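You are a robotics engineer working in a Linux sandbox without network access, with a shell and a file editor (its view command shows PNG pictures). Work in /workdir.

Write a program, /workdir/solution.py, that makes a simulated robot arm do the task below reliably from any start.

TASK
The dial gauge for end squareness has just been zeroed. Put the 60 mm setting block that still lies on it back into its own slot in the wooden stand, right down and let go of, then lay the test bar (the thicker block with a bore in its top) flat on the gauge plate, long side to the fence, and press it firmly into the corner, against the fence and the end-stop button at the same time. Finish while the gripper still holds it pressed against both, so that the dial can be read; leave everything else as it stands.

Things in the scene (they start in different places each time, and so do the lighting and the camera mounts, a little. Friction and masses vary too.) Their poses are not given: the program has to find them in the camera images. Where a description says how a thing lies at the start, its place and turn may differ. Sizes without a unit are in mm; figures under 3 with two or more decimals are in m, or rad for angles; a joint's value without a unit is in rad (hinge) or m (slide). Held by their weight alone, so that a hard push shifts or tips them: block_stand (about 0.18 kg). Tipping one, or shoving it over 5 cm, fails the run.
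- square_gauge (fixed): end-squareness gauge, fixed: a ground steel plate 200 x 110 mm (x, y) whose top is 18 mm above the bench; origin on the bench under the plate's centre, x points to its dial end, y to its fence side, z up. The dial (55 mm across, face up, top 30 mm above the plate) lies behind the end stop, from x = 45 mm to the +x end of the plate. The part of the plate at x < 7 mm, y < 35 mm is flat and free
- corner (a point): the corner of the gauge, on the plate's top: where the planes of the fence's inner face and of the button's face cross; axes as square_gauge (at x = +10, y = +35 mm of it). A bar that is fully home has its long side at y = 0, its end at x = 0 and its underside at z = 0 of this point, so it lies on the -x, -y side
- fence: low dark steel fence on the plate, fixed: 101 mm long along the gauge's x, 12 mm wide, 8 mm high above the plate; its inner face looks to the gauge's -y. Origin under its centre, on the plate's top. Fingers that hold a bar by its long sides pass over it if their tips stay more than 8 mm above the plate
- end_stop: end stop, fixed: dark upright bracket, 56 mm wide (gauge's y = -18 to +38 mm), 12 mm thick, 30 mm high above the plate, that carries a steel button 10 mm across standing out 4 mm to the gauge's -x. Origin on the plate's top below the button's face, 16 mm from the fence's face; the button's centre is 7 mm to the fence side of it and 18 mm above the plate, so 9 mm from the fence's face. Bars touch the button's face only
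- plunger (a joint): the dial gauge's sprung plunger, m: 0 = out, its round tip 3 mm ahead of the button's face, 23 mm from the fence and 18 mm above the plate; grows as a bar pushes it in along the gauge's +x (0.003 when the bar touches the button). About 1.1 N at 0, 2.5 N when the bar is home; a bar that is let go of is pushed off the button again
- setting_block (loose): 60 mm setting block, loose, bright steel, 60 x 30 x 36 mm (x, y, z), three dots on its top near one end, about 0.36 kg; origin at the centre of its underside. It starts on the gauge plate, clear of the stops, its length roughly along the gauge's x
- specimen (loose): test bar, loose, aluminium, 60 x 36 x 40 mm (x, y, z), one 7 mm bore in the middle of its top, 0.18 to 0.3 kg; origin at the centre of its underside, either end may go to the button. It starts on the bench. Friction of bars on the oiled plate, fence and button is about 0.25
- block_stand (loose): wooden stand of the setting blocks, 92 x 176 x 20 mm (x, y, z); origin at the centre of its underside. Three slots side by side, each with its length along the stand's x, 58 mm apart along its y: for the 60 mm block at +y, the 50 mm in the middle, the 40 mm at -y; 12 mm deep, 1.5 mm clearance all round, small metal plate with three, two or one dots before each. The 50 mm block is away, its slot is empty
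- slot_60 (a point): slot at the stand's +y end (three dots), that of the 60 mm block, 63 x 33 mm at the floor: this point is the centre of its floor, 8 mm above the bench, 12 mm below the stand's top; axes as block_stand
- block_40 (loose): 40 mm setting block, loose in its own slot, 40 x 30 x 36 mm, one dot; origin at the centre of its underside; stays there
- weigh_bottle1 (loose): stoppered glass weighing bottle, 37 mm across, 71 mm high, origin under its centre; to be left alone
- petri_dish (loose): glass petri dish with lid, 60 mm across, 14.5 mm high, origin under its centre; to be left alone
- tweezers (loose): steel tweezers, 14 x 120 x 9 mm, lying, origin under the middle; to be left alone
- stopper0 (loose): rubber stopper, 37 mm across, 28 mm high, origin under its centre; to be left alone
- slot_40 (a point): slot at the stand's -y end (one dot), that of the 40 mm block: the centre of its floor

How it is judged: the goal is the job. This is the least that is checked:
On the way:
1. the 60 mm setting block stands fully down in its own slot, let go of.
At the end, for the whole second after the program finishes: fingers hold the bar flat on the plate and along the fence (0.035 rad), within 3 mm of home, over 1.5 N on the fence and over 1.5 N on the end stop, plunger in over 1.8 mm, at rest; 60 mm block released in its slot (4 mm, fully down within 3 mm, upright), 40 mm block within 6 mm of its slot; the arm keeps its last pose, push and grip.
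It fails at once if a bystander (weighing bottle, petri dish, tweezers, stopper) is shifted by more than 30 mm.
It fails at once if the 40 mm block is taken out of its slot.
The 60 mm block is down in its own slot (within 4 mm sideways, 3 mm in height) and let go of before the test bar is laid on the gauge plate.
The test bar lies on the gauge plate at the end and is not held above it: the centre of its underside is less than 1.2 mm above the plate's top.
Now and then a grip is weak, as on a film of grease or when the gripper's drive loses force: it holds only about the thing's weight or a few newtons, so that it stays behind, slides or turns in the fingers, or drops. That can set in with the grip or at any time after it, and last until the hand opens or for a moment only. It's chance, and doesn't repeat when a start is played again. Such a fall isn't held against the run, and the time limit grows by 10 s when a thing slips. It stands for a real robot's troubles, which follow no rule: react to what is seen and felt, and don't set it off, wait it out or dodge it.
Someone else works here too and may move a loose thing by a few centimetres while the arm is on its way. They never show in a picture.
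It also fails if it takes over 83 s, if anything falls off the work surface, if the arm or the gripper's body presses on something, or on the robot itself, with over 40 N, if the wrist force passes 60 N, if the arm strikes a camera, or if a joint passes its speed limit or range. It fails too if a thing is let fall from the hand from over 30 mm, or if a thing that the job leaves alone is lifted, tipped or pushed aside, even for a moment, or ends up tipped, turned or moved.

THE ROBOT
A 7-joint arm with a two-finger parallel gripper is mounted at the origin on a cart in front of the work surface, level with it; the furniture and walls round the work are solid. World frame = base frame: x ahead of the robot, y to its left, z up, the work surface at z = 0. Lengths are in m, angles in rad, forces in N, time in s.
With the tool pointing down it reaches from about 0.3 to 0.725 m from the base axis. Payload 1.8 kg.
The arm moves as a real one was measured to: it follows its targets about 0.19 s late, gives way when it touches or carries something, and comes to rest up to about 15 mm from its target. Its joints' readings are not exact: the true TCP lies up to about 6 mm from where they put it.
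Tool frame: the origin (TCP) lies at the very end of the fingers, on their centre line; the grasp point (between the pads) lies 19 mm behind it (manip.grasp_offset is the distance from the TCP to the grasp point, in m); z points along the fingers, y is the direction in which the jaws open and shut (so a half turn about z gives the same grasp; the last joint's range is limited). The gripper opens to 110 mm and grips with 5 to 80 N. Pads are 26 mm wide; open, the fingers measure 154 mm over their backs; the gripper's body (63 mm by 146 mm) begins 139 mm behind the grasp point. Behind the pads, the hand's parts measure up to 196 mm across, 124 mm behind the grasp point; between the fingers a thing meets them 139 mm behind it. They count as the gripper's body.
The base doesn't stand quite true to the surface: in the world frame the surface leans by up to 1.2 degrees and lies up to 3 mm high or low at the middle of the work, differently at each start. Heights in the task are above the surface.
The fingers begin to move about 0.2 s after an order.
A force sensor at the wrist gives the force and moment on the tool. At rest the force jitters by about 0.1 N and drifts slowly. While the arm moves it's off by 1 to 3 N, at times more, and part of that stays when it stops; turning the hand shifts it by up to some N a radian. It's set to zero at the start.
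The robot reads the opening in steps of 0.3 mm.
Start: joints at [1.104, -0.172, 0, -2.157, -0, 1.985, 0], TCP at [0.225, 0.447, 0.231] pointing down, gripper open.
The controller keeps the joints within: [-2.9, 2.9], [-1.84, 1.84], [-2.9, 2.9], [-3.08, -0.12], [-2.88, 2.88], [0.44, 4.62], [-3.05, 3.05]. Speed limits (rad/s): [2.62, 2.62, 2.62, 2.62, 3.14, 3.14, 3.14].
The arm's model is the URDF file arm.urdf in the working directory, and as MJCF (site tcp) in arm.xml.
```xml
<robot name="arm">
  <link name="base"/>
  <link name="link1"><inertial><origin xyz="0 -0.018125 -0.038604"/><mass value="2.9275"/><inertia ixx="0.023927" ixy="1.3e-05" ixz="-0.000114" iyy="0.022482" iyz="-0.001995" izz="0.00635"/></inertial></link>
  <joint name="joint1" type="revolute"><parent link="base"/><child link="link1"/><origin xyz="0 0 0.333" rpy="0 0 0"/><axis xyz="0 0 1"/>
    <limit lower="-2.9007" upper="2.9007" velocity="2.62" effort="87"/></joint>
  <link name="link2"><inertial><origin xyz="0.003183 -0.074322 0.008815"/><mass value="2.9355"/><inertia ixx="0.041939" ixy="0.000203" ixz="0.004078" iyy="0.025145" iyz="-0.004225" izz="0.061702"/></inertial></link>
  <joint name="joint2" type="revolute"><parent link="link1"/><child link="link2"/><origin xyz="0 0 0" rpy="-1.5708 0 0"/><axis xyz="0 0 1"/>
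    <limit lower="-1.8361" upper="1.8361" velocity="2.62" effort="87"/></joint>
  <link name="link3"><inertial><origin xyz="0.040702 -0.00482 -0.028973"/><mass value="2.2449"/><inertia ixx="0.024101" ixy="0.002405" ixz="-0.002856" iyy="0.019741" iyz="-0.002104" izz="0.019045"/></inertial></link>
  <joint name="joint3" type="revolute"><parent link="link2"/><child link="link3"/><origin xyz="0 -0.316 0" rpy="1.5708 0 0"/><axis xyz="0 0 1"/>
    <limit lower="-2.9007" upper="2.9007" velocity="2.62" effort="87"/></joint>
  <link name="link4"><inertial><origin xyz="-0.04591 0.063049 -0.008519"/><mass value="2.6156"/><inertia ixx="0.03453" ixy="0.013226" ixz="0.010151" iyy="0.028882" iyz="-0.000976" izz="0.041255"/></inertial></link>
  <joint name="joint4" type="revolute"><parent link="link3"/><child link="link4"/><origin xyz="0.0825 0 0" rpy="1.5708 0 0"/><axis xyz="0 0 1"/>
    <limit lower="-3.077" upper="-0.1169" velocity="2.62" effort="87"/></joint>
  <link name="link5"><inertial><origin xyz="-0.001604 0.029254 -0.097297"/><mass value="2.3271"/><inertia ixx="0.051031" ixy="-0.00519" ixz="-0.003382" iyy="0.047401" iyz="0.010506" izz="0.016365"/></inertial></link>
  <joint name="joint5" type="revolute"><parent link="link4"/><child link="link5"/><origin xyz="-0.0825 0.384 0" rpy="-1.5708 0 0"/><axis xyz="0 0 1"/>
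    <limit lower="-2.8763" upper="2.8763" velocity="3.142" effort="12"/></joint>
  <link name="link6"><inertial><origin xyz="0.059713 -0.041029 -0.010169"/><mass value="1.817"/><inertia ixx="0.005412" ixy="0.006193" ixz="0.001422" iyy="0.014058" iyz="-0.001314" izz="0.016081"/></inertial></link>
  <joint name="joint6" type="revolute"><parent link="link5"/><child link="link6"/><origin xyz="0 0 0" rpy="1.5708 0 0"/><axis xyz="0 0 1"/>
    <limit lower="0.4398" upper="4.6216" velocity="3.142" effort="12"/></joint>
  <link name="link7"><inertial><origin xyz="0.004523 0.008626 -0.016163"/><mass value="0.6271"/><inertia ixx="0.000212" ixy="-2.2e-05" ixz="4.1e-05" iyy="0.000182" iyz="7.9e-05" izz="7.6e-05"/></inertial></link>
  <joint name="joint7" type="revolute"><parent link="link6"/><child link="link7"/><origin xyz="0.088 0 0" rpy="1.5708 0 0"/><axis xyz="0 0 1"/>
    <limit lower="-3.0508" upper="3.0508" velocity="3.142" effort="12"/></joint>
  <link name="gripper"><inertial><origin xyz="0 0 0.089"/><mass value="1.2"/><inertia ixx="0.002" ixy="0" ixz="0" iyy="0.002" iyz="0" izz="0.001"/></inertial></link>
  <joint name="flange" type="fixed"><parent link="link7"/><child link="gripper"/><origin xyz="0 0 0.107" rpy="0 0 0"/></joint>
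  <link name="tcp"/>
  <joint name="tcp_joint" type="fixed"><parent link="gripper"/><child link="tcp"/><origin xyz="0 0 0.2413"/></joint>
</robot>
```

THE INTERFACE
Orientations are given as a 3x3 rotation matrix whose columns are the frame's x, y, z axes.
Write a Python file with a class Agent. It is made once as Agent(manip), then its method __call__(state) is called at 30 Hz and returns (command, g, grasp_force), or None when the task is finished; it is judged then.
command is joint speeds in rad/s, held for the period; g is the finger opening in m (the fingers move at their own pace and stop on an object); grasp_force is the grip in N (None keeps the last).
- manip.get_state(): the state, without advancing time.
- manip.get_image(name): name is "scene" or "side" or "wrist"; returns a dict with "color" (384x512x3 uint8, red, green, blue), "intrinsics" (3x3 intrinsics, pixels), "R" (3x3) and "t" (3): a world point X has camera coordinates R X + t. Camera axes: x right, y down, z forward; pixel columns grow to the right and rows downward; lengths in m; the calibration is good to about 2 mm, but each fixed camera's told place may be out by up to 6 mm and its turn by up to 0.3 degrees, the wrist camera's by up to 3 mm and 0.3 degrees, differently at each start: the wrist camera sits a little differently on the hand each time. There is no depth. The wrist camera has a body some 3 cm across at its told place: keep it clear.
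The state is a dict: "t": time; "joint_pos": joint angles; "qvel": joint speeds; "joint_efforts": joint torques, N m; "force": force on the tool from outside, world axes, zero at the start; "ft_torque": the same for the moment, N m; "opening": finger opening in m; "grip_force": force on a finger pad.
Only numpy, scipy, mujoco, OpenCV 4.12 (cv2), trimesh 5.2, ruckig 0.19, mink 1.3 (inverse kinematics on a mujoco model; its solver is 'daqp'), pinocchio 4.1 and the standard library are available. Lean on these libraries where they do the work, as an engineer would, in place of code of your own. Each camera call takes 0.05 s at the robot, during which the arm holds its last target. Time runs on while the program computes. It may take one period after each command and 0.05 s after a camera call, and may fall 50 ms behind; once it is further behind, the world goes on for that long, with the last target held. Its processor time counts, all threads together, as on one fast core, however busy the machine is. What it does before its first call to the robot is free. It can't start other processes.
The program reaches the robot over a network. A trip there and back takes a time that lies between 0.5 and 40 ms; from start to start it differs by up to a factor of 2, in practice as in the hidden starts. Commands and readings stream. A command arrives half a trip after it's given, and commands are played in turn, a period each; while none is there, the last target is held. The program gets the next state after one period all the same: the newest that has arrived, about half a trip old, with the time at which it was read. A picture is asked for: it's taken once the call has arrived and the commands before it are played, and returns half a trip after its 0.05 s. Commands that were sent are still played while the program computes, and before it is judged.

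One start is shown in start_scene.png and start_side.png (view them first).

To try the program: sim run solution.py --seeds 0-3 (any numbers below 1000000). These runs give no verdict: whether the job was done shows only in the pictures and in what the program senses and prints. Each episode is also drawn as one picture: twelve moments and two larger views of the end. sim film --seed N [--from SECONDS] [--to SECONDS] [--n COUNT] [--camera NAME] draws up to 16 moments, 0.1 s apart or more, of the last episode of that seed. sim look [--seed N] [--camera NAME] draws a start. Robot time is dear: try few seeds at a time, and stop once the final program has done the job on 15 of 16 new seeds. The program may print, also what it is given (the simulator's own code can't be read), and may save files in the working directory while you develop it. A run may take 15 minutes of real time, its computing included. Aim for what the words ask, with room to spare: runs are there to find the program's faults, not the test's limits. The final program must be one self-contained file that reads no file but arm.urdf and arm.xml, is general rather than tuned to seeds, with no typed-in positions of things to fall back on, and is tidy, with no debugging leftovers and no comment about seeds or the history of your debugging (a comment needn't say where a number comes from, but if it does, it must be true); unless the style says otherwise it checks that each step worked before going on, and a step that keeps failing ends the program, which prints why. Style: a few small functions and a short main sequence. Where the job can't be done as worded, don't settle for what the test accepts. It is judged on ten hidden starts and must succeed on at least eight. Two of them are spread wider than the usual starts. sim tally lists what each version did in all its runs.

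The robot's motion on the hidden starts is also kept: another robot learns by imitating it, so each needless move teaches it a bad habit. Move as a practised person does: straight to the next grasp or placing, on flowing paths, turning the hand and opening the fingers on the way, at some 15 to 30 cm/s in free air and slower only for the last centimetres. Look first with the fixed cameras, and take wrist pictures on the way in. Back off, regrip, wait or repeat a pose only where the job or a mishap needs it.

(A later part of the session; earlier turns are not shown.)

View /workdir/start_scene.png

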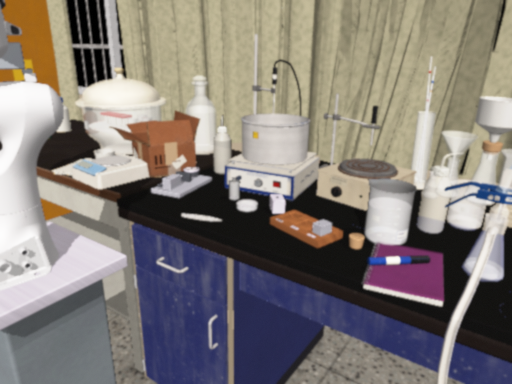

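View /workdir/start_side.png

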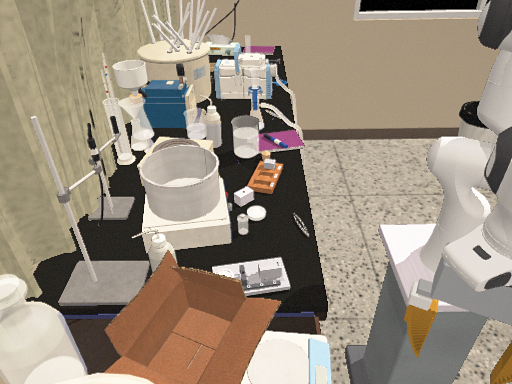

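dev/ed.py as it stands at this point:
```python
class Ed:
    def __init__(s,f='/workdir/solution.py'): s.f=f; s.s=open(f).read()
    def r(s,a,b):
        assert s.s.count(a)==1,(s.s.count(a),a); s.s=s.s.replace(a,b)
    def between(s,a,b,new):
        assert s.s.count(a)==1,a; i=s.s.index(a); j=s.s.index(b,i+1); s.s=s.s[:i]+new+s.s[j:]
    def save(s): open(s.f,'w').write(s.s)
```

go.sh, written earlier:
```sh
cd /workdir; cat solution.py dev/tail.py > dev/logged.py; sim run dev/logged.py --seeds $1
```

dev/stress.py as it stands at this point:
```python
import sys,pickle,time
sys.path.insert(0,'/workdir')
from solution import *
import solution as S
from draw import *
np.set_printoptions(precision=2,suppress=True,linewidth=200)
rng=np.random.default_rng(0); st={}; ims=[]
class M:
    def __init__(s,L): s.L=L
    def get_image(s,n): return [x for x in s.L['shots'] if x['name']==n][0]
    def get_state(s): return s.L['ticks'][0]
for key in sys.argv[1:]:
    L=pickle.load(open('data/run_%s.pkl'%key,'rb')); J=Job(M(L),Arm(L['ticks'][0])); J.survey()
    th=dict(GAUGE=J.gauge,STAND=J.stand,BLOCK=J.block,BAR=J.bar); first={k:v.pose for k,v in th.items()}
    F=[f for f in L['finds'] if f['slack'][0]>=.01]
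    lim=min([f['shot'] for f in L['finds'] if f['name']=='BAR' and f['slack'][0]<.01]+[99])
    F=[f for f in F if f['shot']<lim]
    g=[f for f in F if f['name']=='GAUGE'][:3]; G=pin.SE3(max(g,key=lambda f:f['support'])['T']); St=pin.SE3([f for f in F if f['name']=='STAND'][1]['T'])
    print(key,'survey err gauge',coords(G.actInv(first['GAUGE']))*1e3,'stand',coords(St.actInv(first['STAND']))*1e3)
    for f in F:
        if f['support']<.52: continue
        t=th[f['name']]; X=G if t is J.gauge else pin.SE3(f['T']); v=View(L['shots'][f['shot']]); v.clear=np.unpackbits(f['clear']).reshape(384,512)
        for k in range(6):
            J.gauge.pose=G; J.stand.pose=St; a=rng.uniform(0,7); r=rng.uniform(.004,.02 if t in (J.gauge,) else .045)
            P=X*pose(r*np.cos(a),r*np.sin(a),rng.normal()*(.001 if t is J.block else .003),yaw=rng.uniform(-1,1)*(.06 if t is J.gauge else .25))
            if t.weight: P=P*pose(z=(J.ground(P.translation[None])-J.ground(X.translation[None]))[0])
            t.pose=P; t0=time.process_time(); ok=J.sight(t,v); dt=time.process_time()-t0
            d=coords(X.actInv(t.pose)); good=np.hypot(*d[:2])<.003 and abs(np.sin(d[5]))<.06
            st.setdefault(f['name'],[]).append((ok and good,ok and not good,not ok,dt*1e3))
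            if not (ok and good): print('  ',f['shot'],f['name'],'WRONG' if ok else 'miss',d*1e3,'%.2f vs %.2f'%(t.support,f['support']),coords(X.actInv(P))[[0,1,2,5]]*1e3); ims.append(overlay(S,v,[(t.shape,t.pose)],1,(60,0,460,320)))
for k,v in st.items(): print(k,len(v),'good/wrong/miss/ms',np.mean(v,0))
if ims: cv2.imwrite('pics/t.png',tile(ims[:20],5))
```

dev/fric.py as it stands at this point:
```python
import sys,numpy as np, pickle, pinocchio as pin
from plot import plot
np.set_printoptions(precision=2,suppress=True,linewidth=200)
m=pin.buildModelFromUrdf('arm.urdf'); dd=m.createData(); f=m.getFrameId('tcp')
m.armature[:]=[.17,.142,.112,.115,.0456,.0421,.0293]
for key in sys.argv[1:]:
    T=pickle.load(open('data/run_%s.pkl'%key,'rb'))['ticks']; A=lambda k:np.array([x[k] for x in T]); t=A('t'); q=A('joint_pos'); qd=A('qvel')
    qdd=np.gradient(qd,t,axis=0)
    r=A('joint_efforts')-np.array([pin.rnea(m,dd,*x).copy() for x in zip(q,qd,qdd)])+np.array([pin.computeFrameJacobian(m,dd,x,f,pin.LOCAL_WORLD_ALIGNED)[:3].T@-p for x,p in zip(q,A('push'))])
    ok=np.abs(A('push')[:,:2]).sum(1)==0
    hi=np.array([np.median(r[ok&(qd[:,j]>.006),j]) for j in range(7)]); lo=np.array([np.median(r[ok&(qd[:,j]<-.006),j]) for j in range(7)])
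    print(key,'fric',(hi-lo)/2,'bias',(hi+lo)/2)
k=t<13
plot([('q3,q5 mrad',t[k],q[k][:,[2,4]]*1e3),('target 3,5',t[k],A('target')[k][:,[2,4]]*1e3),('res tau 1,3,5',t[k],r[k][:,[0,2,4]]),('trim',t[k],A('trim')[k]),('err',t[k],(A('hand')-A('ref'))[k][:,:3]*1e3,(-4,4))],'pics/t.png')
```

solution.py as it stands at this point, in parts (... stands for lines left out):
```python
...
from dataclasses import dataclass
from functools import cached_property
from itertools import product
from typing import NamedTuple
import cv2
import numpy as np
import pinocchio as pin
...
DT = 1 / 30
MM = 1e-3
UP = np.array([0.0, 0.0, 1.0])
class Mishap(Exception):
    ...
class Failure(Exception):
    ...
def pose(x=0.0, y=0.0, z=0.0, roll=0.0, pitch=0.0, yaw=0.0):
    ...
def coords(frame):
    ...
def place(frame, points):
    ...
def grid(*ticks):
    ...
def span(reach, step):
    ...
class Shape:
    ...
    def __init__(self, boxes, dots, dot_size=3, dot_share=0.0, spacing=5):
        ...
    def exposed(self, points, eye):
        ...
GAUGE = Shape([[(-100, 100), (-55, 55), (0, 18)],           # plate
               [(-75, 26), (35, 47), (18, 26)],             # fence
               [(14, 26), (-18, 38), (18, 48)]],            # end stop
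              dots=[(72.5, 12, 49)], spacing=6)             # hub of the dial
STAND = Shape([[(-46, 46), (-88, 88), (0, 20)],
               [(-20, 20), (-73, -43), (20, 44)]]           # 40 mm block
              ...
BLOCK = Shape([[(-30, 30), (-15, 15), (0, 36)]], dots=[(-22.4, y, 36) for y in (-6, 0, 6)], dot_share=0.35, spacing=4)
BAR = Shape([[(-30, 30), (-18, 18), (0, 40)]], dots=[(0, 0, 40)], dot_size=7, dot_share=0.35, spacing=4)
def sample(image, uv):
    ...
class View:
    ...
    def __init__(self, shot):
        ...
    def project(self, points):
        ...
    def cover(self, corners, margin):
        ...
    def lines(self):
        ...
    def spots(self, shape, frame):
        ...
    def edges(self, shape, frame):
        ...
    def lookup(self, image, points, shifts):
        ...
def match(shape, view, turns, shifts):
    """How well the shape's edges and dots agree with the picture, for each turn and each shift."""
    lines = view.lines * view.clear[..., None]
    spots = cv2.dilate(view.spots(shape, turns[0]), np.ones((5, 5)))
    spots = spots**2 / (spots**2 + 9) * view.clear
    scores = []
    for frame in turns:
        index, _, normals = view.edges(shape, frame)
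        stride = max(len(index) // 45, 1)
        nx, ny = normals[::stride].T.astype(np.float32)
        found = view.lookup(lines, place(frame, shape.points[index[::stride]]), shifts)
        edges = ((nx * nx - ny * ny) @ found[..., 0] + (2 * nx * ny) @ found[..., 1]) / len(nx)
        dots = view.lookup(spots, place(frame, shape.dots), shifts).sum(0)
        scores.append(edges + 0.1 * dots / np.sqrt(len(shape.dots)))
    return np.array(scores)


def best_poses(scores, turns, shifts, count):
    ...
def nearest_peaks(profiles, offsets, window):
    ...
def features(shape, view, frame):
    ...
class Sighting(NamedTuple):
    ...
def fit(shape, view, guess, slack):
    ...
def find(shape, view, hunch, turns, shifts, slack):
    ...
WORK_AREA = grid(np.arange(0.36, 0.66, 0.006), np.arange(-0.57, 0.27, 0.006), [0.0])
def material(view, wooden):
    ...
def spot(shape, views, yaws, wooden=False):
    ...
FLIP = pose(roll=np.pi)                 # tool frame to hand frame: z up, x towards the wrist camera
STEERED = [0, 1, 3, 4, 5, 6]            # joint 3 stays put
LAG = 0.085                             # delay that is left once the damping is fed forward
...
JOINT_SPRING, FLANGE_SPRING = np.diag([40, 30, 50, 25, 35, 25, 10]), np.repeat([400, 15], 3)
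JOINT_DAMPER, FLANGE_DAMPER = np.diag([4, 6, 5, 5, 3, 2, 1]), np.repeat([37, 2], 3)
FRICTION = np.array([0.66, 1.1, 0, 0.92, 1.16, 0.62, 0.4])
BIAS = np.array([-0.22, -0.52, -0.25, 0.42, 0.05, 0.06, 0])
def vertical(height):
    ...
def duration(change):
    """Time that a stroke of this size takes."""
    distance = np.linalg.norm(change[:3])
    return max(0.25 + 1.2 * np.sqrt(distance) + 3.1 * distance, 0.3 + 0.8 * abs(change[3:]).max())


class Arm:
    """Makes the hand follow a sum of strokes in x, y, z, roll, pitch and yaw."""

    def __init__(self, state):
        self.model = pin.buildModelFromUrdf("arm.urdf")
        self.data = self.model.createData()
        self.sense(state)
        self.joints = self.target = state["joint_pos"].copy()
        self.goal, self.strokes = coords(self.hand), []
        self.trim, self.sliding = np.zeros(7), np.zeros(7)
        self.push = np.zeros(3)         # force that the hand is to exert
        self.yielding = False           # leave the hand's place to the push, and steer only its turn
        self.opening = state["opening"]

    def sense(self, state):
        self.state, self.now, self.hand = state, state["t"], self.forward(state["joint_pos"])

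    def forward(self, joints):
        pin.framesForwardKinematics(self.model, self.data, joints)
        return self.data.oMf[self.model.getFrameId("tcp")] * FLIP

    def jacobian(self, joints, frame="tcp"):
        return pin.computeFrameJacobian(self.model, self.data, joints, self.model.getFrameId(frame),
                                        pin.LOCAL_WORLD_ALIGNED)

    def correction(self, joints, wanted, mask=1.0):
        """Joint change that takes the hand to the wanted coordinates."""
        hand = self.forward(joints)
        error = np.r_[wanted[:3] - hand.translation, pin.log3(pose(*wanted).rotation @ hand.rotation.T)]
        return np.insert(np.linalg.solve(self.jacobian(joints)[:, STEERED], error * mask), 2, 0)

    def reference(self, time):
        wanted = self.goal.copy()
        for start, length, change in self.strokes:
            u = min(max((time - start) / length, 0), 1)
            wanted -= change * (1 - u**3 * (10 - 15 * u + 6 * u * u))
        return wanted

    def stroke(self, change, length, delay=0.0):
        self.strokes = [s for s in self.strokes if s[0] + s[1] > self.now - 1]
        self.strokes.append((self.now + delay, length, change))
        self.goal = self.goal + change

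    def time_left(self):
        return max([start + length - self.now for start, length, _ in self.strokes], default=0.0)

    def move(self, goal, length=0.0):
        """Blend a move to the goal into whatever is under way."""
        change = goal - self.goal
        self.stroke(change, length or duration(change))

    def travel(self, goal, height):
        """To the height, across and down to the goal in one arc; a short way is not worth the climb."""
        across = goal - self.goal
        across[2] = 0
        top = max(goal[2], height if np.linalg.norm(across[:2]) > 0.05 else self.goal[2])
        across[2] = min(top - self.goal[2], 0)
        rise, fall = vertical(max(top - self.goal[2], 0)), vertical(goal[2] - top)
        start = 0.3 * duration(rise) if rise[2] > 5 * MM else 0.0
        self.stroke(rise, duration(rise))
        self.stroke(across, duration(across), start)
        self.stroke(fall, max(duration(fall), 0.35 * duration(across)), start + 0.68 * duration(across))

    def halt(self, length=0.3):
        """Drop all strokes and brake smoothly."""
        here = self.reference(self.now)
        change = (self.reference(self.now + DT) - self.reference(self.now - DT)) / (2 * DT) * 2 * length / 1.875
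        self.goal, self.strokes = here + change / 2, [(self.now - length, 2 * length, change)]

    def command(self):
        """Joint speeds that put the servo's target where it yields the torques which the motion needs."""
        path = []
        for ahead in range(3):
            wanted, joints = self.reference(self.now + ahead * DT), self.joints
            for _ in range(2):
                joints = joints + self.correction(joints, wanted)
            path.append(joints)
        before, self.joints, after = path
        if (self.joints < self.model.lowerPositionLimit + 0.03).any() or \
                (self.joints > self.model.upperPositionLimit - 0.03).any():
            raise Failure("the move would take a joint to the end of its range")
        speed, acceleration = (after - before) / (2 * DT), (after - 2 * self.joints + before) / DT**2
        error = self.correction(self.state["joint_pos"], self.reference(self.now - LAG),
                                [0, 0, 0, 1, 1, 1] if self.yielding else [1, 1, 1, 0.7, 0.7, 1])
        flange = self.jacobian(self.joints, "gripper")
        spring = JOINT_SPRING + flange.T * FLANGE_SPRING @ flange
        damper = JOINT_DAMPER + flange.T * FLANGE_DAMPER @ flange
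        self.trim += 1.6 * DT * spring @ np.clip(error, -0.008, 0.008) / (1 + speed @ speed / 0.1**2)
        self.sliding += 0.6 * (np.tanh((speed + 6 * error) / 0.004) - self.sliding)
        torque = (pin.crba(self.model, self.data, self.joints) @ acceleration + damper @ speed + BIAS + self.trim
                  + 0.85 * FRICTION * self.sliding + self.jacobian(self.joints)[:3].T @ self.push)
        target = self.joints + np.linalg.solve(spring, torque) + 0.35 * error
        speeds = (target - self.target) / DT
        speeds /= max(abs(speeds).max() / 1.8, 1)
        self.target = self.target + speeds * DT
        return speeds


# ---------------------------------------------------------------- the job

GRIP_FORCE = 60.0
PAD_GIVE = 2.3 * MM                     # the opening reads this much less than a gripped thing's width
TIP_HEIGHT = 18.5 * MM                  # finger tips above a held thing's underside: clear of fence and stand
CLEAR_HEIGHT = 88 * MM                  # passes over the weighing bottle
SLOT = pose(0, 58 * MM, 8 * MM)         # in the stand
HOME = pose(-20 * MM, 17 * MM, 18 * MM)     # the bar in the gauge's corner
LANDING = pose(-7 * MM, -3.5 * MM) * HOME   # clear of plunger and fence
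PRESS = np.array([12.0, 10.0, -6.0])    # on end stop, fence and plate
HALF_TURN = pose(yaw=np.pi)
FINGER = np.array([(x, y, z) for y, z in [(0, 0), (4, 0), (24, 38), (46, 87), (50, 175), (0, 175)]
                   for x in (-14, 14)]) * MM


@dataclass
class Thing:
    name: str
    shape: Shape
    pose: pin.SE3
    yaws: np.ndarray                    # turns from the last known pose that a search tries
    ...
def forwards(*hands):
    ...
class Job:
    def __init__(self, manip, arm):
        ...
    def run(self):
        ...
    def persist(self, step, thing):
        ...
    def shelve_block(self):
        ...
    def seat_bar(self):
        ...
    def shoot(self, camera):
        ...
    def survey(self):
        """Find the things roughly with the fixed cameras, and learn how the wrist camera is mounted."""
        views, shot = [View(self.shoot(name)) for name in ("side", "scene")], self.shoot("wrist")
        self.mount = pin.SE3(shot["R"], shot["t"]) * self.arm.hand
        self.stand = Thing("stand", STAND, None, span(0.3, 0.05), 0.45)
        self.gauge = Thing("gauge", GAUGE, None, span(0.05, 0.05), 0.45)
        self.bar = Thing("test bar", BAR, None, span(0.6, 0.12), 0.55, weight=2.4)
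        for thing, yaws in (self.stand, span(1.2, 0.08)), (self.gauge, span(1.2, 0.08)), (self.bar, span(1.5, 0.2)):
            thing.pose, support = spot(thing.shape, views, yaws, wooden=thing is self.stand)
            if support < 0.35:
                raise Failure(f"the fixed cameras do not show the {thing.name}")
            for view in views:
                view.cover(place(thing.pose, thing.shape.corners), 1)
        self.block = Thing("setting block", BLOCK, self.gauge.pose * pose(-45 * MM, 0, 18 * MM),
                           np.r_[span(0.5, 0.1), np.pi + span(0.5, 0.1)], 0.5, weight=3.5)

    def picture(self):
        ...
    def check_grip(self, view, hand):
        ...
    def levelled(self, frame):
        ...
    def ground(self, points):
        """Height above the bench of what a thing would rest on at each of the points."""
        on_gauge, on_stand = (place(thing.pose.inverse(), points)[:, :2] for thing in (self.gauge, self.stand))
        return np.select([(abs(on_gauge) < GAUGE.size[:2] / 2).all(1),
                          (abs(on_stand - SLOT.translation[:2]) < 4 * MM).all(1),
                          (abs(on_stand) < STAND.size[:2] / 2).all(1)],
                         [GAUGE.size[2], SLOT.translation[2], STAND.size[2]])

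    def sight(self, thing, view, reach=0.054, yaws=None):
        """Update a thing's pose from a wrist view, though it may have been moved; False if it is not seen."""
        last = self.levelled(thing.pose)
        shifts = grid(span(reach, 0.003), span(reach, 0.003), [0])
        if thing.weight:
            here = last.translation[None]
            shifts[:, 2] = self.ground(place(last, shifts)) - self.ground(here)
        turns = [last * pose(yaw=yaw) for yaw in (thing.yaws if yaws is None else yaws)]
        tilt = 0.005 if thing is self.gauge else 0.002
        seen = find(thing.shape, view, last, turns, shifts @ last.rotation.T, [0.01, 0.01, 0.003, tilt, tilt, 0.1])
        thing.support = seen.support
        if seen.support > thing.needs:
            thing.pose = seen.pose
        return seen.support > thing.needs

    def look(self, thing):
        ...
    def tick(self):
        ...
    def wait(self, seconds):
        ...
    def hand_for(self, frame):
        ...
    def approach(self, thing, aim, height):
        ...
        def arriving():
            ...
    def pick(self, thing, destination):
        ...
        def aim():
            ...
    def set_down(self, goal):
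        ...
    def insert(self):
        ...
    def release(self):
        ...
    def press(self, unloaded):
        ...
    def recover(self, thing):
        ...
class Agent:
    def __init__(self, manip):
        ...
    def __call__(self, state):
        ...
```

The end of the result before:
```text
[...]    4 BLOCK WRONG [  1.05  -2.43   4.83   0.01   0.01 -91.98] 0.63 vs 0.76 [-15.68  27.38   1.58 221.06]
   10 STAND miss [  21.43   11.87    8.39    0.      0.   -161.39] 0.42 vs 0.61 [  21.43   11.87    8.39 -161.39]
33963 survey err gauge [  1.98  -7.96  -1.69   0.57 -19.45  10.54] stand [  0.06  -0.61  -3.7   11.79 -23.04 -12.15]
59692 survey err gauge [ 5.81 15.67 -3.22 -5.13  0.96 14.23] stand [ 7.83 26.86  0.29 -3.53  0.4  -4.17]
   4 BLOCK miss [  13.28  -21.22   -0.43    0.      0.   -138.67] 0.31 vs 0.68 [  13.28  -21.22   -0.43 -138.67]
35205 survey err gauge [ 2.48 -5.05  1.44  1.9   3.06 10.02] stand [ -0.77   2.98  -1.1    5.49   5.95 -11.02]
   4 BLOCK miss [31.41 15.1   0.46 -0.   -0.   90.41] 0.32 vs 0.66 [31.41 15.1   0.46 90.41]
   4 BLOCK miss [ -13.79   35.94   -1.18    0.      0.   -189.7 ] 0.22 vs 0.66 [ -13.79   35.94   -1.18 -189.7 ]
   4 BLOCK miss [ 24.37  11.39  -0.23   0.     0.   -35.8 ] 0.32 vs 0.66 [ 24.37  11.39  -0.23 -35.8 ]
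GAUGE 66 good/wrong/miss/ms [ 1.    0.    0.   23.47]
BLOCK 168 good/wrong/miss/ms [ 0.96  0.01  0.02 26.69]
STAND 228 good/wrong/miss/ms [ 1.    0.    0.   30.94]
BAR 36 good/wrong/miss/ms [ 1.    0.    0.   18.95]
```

```bash
cd /workdir; cat > dev/t.py <<'E'
from ed import Ed
e=Ed()
e.r('''        dots = view.lookup(spots, place(frame, shape.dots), shifts).sum(0)
        scores.append(edges + 0.1 * dots / np.sqrt(len(shape.dots)))''','''        dots = view.lookup(spots, place(frame, shape.dots), shifts).mean(0)
        scores.append(edges + (0.1 + shape.dot_share) * dots)''')
e.r("    yaws: np.ndarray ","    reach: float                        # how far from the last known place a search looks\n    yaws: np.ndarray ")
e.r("STAND, None, span(0.3, 0.05), 0.45","STAND, None, 0.075, span(0.3, 0.06), 0.48")
e.r("GAUGE, None, span","GAUGE, None, 0.04, span"); e.r("BAR, None, span","BAR, None, 0.075, span")
e.r("                           np.r_[span(0.5, 0.1)","                           0.05, np.r_[span(0.5, 0.1)")
e.r("def sight(self, thing, view, reach=0.054, yaws=None):","def sight(self, thing, view, reach=None, yaws=None):")
e.r("shifts = grid(span(reach, 0.003), span(reach, 0.003), [0])","ticks = span(reach or thing.reach, 0.003)\n        shifts = grid(ticks, ticks, [0])\n        shifts = shifts[np.linalg.norm(shifts, axis=1) <= ticks[-1]]")
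e.save()
E
python3 dev/t.py; sed -i 's/.02 if t in (J.gauge,) else .045/.03 if t is J.gauge else t.reach*.97/' dev/stress.py;  OMP_NUM_THREADS=1 python3 dev/stress.py 33057 33963 59692 35205; sh dev/go.sh 1,3,4,5 | grep -v drawn
```

```text
33057 survey err gauge [-2.13  5.6  -6.81 -4.52 -5.93 -0.45] stand [  3.33  12.68  -4.96  -7.89  -3.22 -14.7 ]
   4 BLOCK WRONG [  0.96  -2.4    4.34   0.03  -0.   -91.56] 0.63 vs 0.76 [   6.53   -0.97   -1.29 -174.86]
   4 BLOCK WRONG [  1.13  -2.41   5.06   0.1    0.01 -90.09] 0.63 vs 0.76 [-12.22   3.91   1.74  40.17]
   4 BLOCK WRONG [  0.98  -2.43   4.51   0.02   0.01 -92.5 ] 0.63 vs 0.76 [ -7.24   4.81   0.05 213.58]
33963 survey err gauge [  1.98  -7.96  -1.69   0.57 -19.45  10.54] stand [  0.06  -0.61  -3.7   11.79 -23.04 -12.15]
59692 survey err gauge [ 5.81 15.67 -3.22 -5.13  0.96 14.23] stand [ 7.83 26.86  0.29 -3.53  0.4  -4.17]
35205 survey err gauge [ 2.48 -5.05  1.44  1.9   3.06 10.02] stand [ -0.77   2.98  -1.1    5.49   5.95 -11.02]
   7 STAND miss [  54.5    23.96    2.46    0.      0.   -101.64] 0.45 vs 0.58 [  54.5    23.96    2.46 -101.64]
   7 STAND miss [ -18.51   30.24   -1.66    0.      0.   -157.11] 0.44 vs 0.58 [ -18.51   30.24   -1.66 -157.11]
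   7 STAND miss [-13.05   1.43  -1.77  -0.    -0.    24.83] 0.44 vs 0.58 [-13.05   1.43  -1.77  24.83]
   9 STAND miss [ 47.96  28.54  -3.25  -0.    -0.   220.02] 0.45 vs 0.66 [ 47.96  28.54  -3.25 220.02]
   9 STAND miss [ 71.3   10.91  -1.8    0.     0.   -19.57] 0.46 vs 0.66 [ 71.3   10.91  -1.8  -19.57]
GAUGE 66 good/wrong/miss/ms [ 1.    0.    0.   22.58]
BLOCK 168 good/wrong/miss/ms [ 0.98  0.02  0.   21.69]
STAND 228 good/wrong/miss/ms [ 0.98  0.    0.02 30.48]
BAR 36 good/wrong/miss/ms [ 1.    0.    0.   22.98]
seed 1: ran (19.12 s, 0.35 s of it while the program computed)
  peaks (forces smoothed over 0.04 s; joint_speed as a share of its limit): {'wrist_N': 15.75, 'joint_speed': 0.51}
  printed:
    slot [ 0.21 -0.34 -3.42]
    press [11.92  9.33 -6.1 ] [0.78 0.65 0.21]
    home [-0.45 -0.3  -0.58 -1.12  0.85 -1.91]
    Done: the setting block is in its slot and the test bar is pressed home.
    log 33963
seed 3: ran (18.83 s, 0.38 s of it while the program computed)
  peaks (forces smoothed over 0.04 s; joint_speed as a share of its limit): {'wrist_N': 17.65, 'joint_speed': 0.57}; upsets: ['specimen was moved 25 mm at 2.9 s']
  printed:
    slot [ 0.18 -0.48 -2.73]
    press [11.73  9.65 -6.  ] [ 1.11  0.24 -0.12]
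    home [-0.77 -0.47 -0.9   2.73 -1.05 -0.8 ]
    Done: the setting block is in its slot and the test bar is pressed home.
    log 35205
seed 4: ran (15.82 s, 0.21 s of it while the program computed)
  peaks (forces smoothed over 0.04 s; joint_speed as a share of its limit): {'wrist_N': 15.03, 'joint_speed': 0.36}
  printed:
    slot [-0.36  0.18 -3.03]
    press [12.06  9.03 -6.11] [ 0.62  0.62 -0.35]
    home [-0.21 -0.3  -0.01  4.25  1.02 -1.77]
    Done: the setting block is in its slot and the test bar is pressed home.
    log 41253
seed 5: ran (19.57 s, 0.33 s of it while the program computed)
  peaks (forces smoothed over 0.04 s; joint_speed as a share of its limit): {'wrist_N': 15.05, 'joint_speed': 0.57}
  printed:
    slot [-0.47 -0.7  -4.71]
    press [11.66  9.64 -5.9 ] [ 0.48  0.7  -0.15]
    home [-0.88 -0.29 -1.   -1.    3.19  0.04]
    Done: the setting block is in its slot and the test bar is pressed home.
    log 42402
4 run
```

```bash
cd /workdir; python3 dev/show.py 42402; ls -t pics/film* | head -4; cp $(ls -t pics/film_*_5.png | head -1) pics/f.png
```

View /workdir/pics/plot.png

View /workdir/pics/f.png

View /workdir/pics/views.png

```text
3 3.73 z98 GAUGE [ 541.4 -390.1   -4.2    4.     2.2 -121.3] 0.92 BLOCK [ 503.1 -379.5   13.     3.7    2.1 -142.4] 0.55
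4 4.10 z82 GAUGE [ 540.6 -390.3   -4.4    2.8    6.7 -122.8] 0.92 BLOCK [ 500.7 -379.2   10.     2.7    6.6 -129.9] 0.81
5 4.28 z73 GAUGE [ 540.3 -390.3   -4.4    4.3    9.3 -124.5] 0.93 BLOCK [ 500.5 -378.6   10.3    4.9    9.2 -148.3] 0.74
6 5.23 z29 BLOCK(h) [  0.5  -1.5 -17.2  -0.   -1.1  -0.7] 0.72
7 7.45 z105 BLOCK(h) [  0.8  -1.7 -15.8  -0.1  -1.2  -1.3] 0.78 STAND [ 516.2   37.6    5.3    3.1   10.  -261.2] 0.55
8 7.80 z82 BLOCK(h) [  0.9  -1.7 -15.5  -0.1  -1.1  -1.8] 0.77 STAND [ 516.8   38.2    5.3    2.4   10.1 -263.7] 0.70
9 7.97 z64 BLOCK(h) [  1.1  -1.7 -15.1  -0.1  -1.1  -2.1] 0.75 STAND [ 517.1   38.4    5.1    2.3   10.  -264.1] 0.70
10 9.96 z26 STAND [ 517.3   39.1    5.1    3.1   10.1 -263.4] 0.57 BLOCK [ 531.8   94.5    8.5    3.6   10.5 -264. ] 0.81
11 11.74 z88 BAR [ 460.  -249.3    0.2   10.1   -1.2 1135.8] 0.38
12 11.99 z79 BAR [ 459.3 -248.4   -0.9   10.1   -1.6 1139.1] 0.96
13 12.34 z57 BAR [ 459.2 -248.5   -1.5   10.1   -2.  1142.1] 0.97
14 13.29 z17 BAR(h) [ -0.8  -1.8 -18.4  -0.   11.8  -0.7] 0.76
15 14.38 z110 BAR(h) [ -0.9  -1.8 -18.6  -0.1  11.2  -1.1] 0.73 GAUGE [ 541.8 -389.8   -4.9    4.1    8.4 -124.6] 0.85
16 14.73 z103 BAR(h) [ -1.1  -1.9 -18.7  -0.   10.6  -1.2] 0.85 GAUGE [ 540.3 -390.6   -4.3    3.2    8.4 -124.4] 0.89
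17 15.02 z69 BAR(h) [ -1.4  -1.9 -19.9   0.1  10.1  -1.1] 0.79 GAUGE [ 540.4 -390.6   -4.2    0.5    9.6 -123. ] 0.88
18 18.27 z34 BAR(h) [ -1.9  -2.  -20.6   0.1  11.   -1.2] 0.80 GAUGE [ 541.4 -389.8   -4.1    0.7    6.2 -121.9] 0.85
pics/film_22_5.png
pics/film_22_4.png
pics/film_22_3.png
pics/film_22_1.png
```

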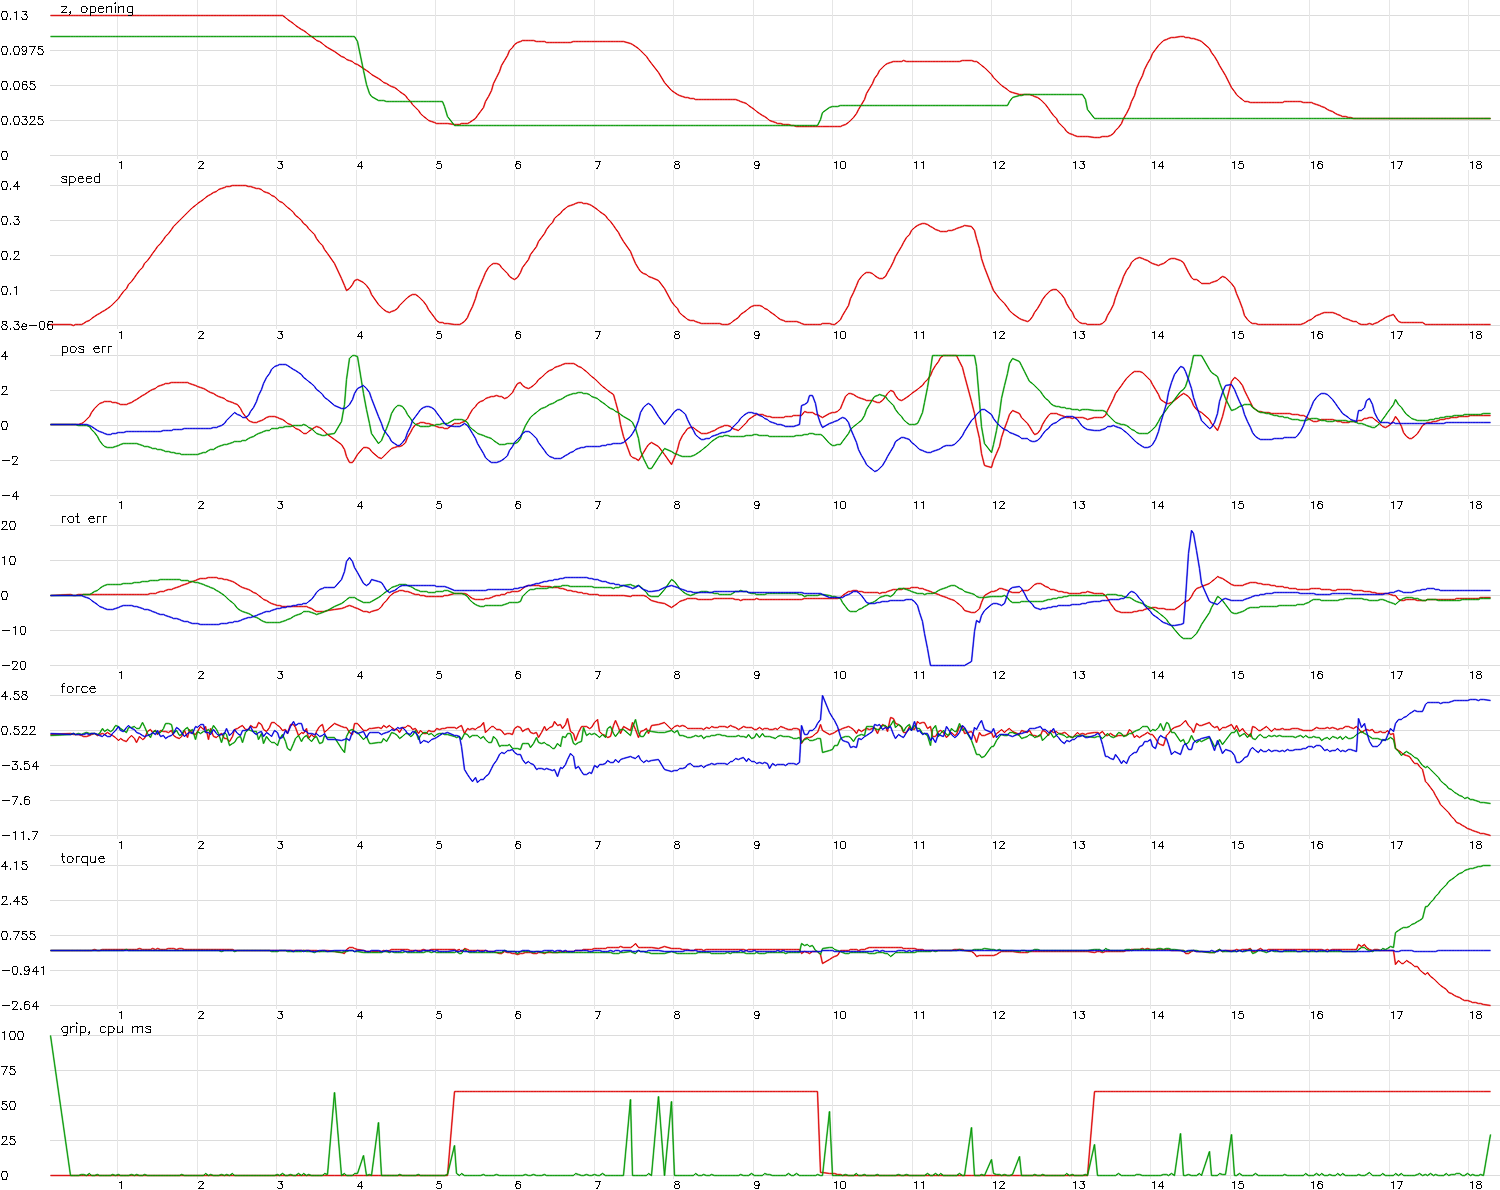

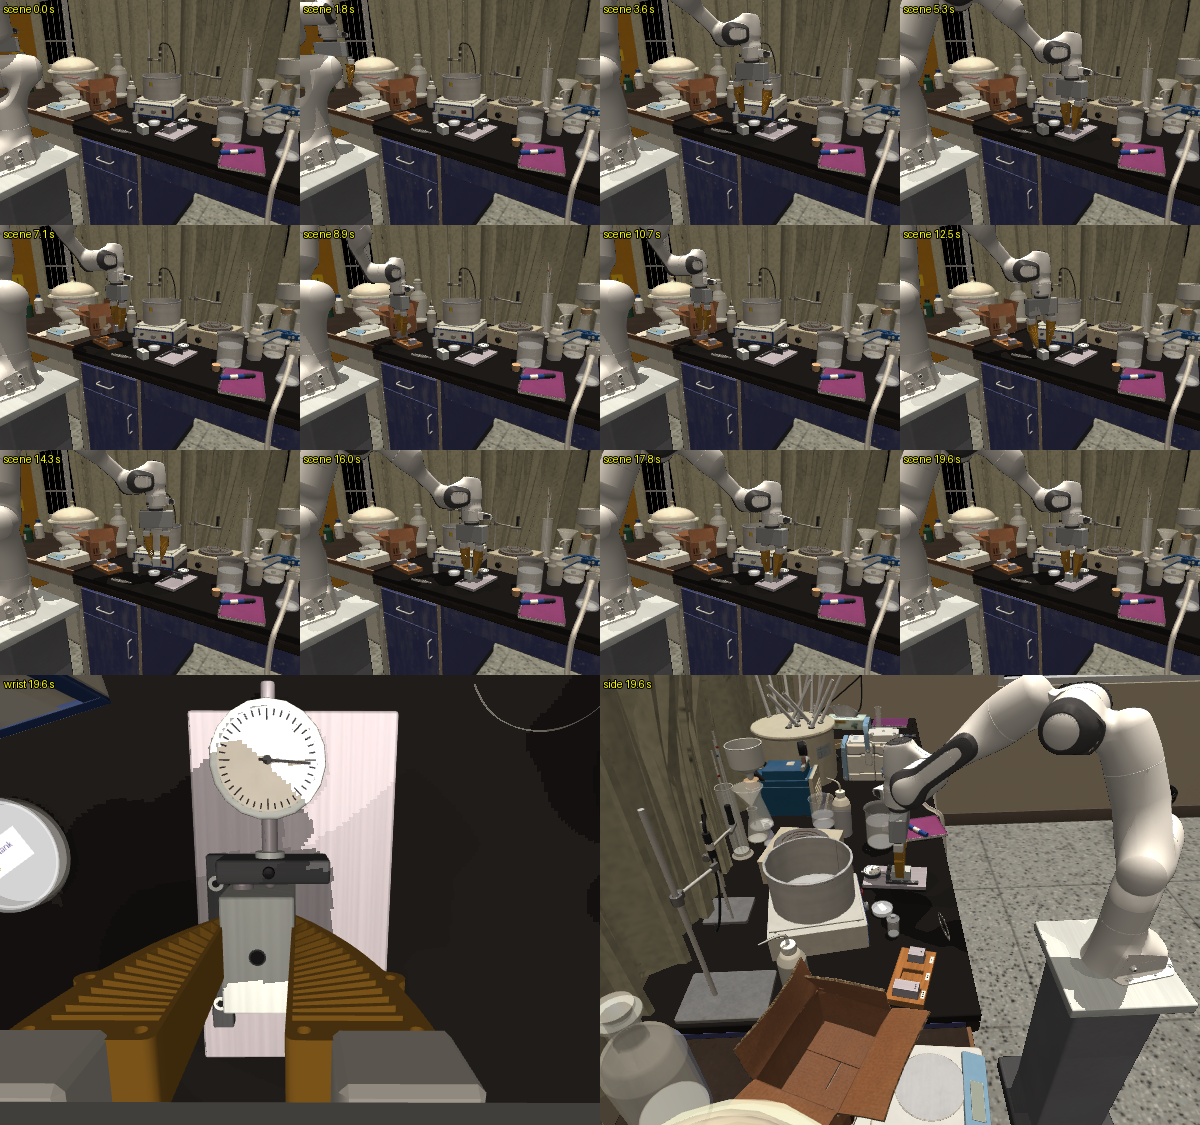

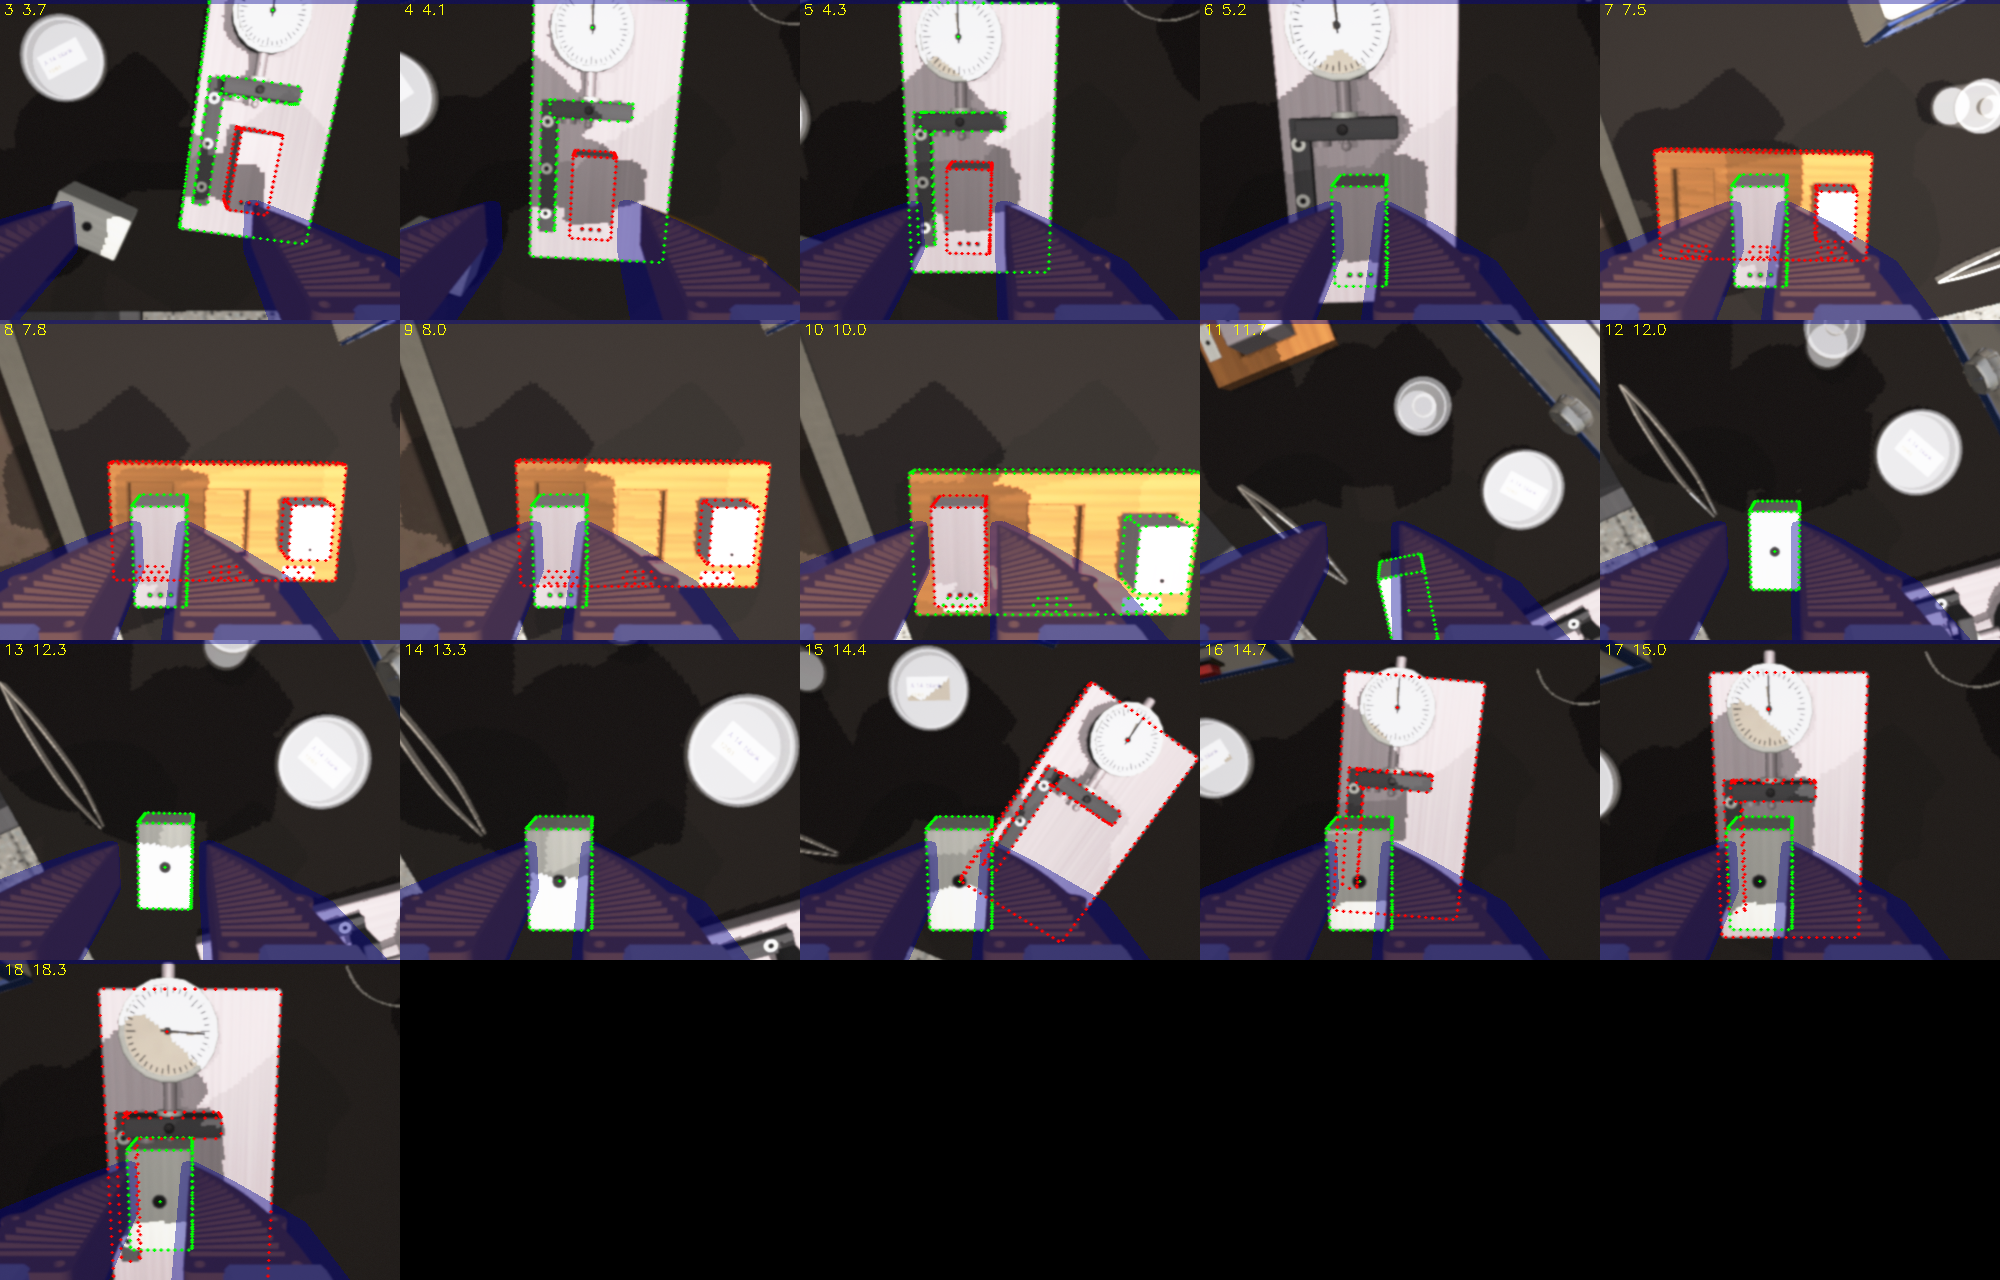

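```bash
cd /workdir; cat > dev/t.py <<'E'
import sys,pickle,copy
sys.path.insert(0,'/workdir')
from solution import *
np.set_printoptions(precision=2,suppress=True,linewidth=200)
import solution as S
R={}
for key in '33057 33963 59692 35205 41253 42402'.split():
  L=pickle.load(open('data/run_%s.pkl'%key,'rb')); base={}
  T=L['ticks']; held=[x for x in T if x['push'][2]>3.4 and x['push'][0]==0]; a,b=pose(*held[0]['hand']),pose(*held[-1]['hand'])
  F=L['finds']; G=pin.SE3([f for f in F if f['name']=='GAUGE' and f['shot']<6][-1]['T']); St=pin.SE3([f for f in F if f['name']=='STAND'][-1]['T'])
  print(key,'tip over plate %.1f, over slot floor %.1f'%(G.actInv(a).translation[2]*1e3-18,St.actInv(b).translation[2]*1e3-8),'in hand', [round(f['hunch'][2,3]*1e3-f['T'][2,3]*1e3,1) for f in F if f['name']=='BLOCK' and f['slack'][0]<.01])
  for f in F:
    X=pin.SE3(f['T'])
    if f['name'] in('GAUGE','STAND'): base[f['shot']]=(X,.018 if f['name']=='GAUGE' else .008)
    if f['shot']>10 or f['support']<.6 or f['name']!='BLOCK' or f['slack'][0]<.01: continue
    v=View(L['shots'][f['shot']]); v.clear=np.unpackbits(f['clear']).reshape(384,512); B,h=base[f['shot']]
    dz=h-B.actInv(X).translation[2]; ray=v.eye-place(X,UP*.036)
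    Y=fit(BLOCK,v,pose(*(ray/ray[2]*dz))*X,[.01,.01,1e-5,.001,.001,.1]).pose
    p,n,say=features(BLOCK,v,Y); uv=v.project(place(Y,p)); off=span(4,1.); prof=abs(np.gradient(sample(v.grey,uv[:,None]+off[:,None]*n[:,None]),axis=1)); r,w=nearest_peaks(prof,off,1.5); w*=sample(v.clear,uv)
    out=np.sign(((uv-v.project(place(Y,UP*.036)))*n).sum(1)); o=[]
    for nm,m in dict(near=(p[:,0]>.0299)&(p[:,2]>.0359),far=(p[:,0]<-.0299)&(p[:,2]>.0359),left=(p[:,1]>.0149)&(p[:,2]>.0359),right=(p[:,1]<-.0149)&(p[:,2]>.0359),bottom=(p[:,0]>.0299)&(p[:,2]<1e-4)).items():
        o.append('%s %5.2f(%.1f)'%(nm,(r*out*w)[m].sum()/(w[m].sum()+1e-9),w[m].mean() if m.any() else 0))
    print('   ',f['shot'],'dz %.1f'%(dz*1e3),*o)
E
python3 dev/t.py
```

```text
33057 tip over plate 16.4, over slot floor 15.4 in hand [np.float64(-0.2), np.float64(-0.4), np.float64(-0.2), np.float64(-0.1)]
    4 dz 2.1 near -0.31(1.0) far -0.34(0.8) left  0.10(0.5) right  0.17(0.2) bottom  1.06(0.6)
    5 dz 2.0 near -0.19(0.6) far  0.34(0.5) left  0.55(0.4) right -1.09(0.5) bottom  0.03(0.8)
    10 dz 3.4 near -0.37(1.0) far -0.69(0.7) left -0.18(0.9) right  0.44(0.8) bottom -1.53(0.5)
33963 tip over plate 17.9, over slot floor 16.3 in hand [np.float64(0.0), np.float64(0.0), np.float64(-0.1), np.float64(0.3)]
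    3 dz 0.4 near  0.46(0.9) far  0.22(1.0) left -0.70(0.8) right -1.29(0.1) bottom -0.46(0.9)
    4 dz 0.6 near  0.25(0.9) far -0.07(1.0) left  0.96(0.3) right  0.42(0.6) bottom -0.35(1.0)
    5 dz 0.7 near  0.10(0.9) far  0.14(0.9) left  0.87(0.3) right -1.05(0.6) bottom -0.23(1.0)
    10 dz 3.4 near -0.55(0.8) far -0.17(0.8) left  0.29(0.6) right -0.53(0.6) bottom -0.79(0.5)
59692 tip over plate 14.0, over slot floor 13.1 in hand [np.float64(-0.7), np.float64(-0.6), np.float64(-0.6), np.float64(-0.0)]
    3 dz 3.9 near -0.55(0.9) far  1.04(0.3) left -0.04(0.9) right -0.63(0.7) bottom -0.67(0.8)
    4 dz 4.6 near  0.15(1.0) far  0.98(0.3) left  0.16(0.7) right  0.83(0.2) bottom  0.16(0.8)
    9 dz 3.2 near -0.62(0.9) far -0.68(0.8) left -0.42(0.9) right -0.52(0.8) bottom -0.48(0.8)
35205 tip over plate 18.3, over slot floor 17.4 in hand [np.float64(0.3), np.float64(0.0), np.float64(-0.0), np.float64(0.0)]
    4 dz 0.9 near -0.19(0.6) far  0.20(1.0) left  0.29(0.1) right -0.45(0.4) bottom  0.00(0.7)
    5 dz 0.1 near -0.19(0.6) far  0.42(0.9) left -0.36(0.1) right -0.97(0.3) bottom  0.09(0.7)
    10 dz 2.7 near -0.68(0.6) far -0.47(0.7) left -0.06(0.9) right  0.43(0.9) bottom -3.17(0.1)
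41253 tip over plate 16.0, over slot floor 13.6 in hand [np.float64(-1.1), np.float64(-0.9), np.float64(-0.3)]
    3 dz 5.5 near -0.71(0.7) far  0.08(0.5) left  0.26(0.8) right -0.35(0.6) bottom  0.00(0.0)
    4 dz 2.5 near  0.16(1.0) far  0.71(0.2) left -0.12(0.5) right  0.58(0.6) bottom -0.33(1.0)
    8 dz 3.0 near -0.64(0.9) far -0.54(0.8) left -0.45(0.8) right -0.10(0.6) bottom -0.63(0.7)
42402 tip over plate 14.8, over slot floor 13.3 in hand [np.float64(-1.2), np.float64(-1.4), np.float64(-0.3), np.float64(-0.4)]
    4 dz 3.8 near -0.16(1.0) far -0.94(0.4) left  0.15(0.5) right -0.66(0.7) bottom -0.02(1.0)
    5 dz 3.6 near -0.04(1.0) far  0.13(0.4) left  0.94(0.5) right -0.55(0.7) bottom  0.12(1.0)
    10 dz 4.7 near -0.78(0.8) far -0.58(0.7) left -0.07(0.9) right -1.38(0.5) bottom -2.09(0.3)
```

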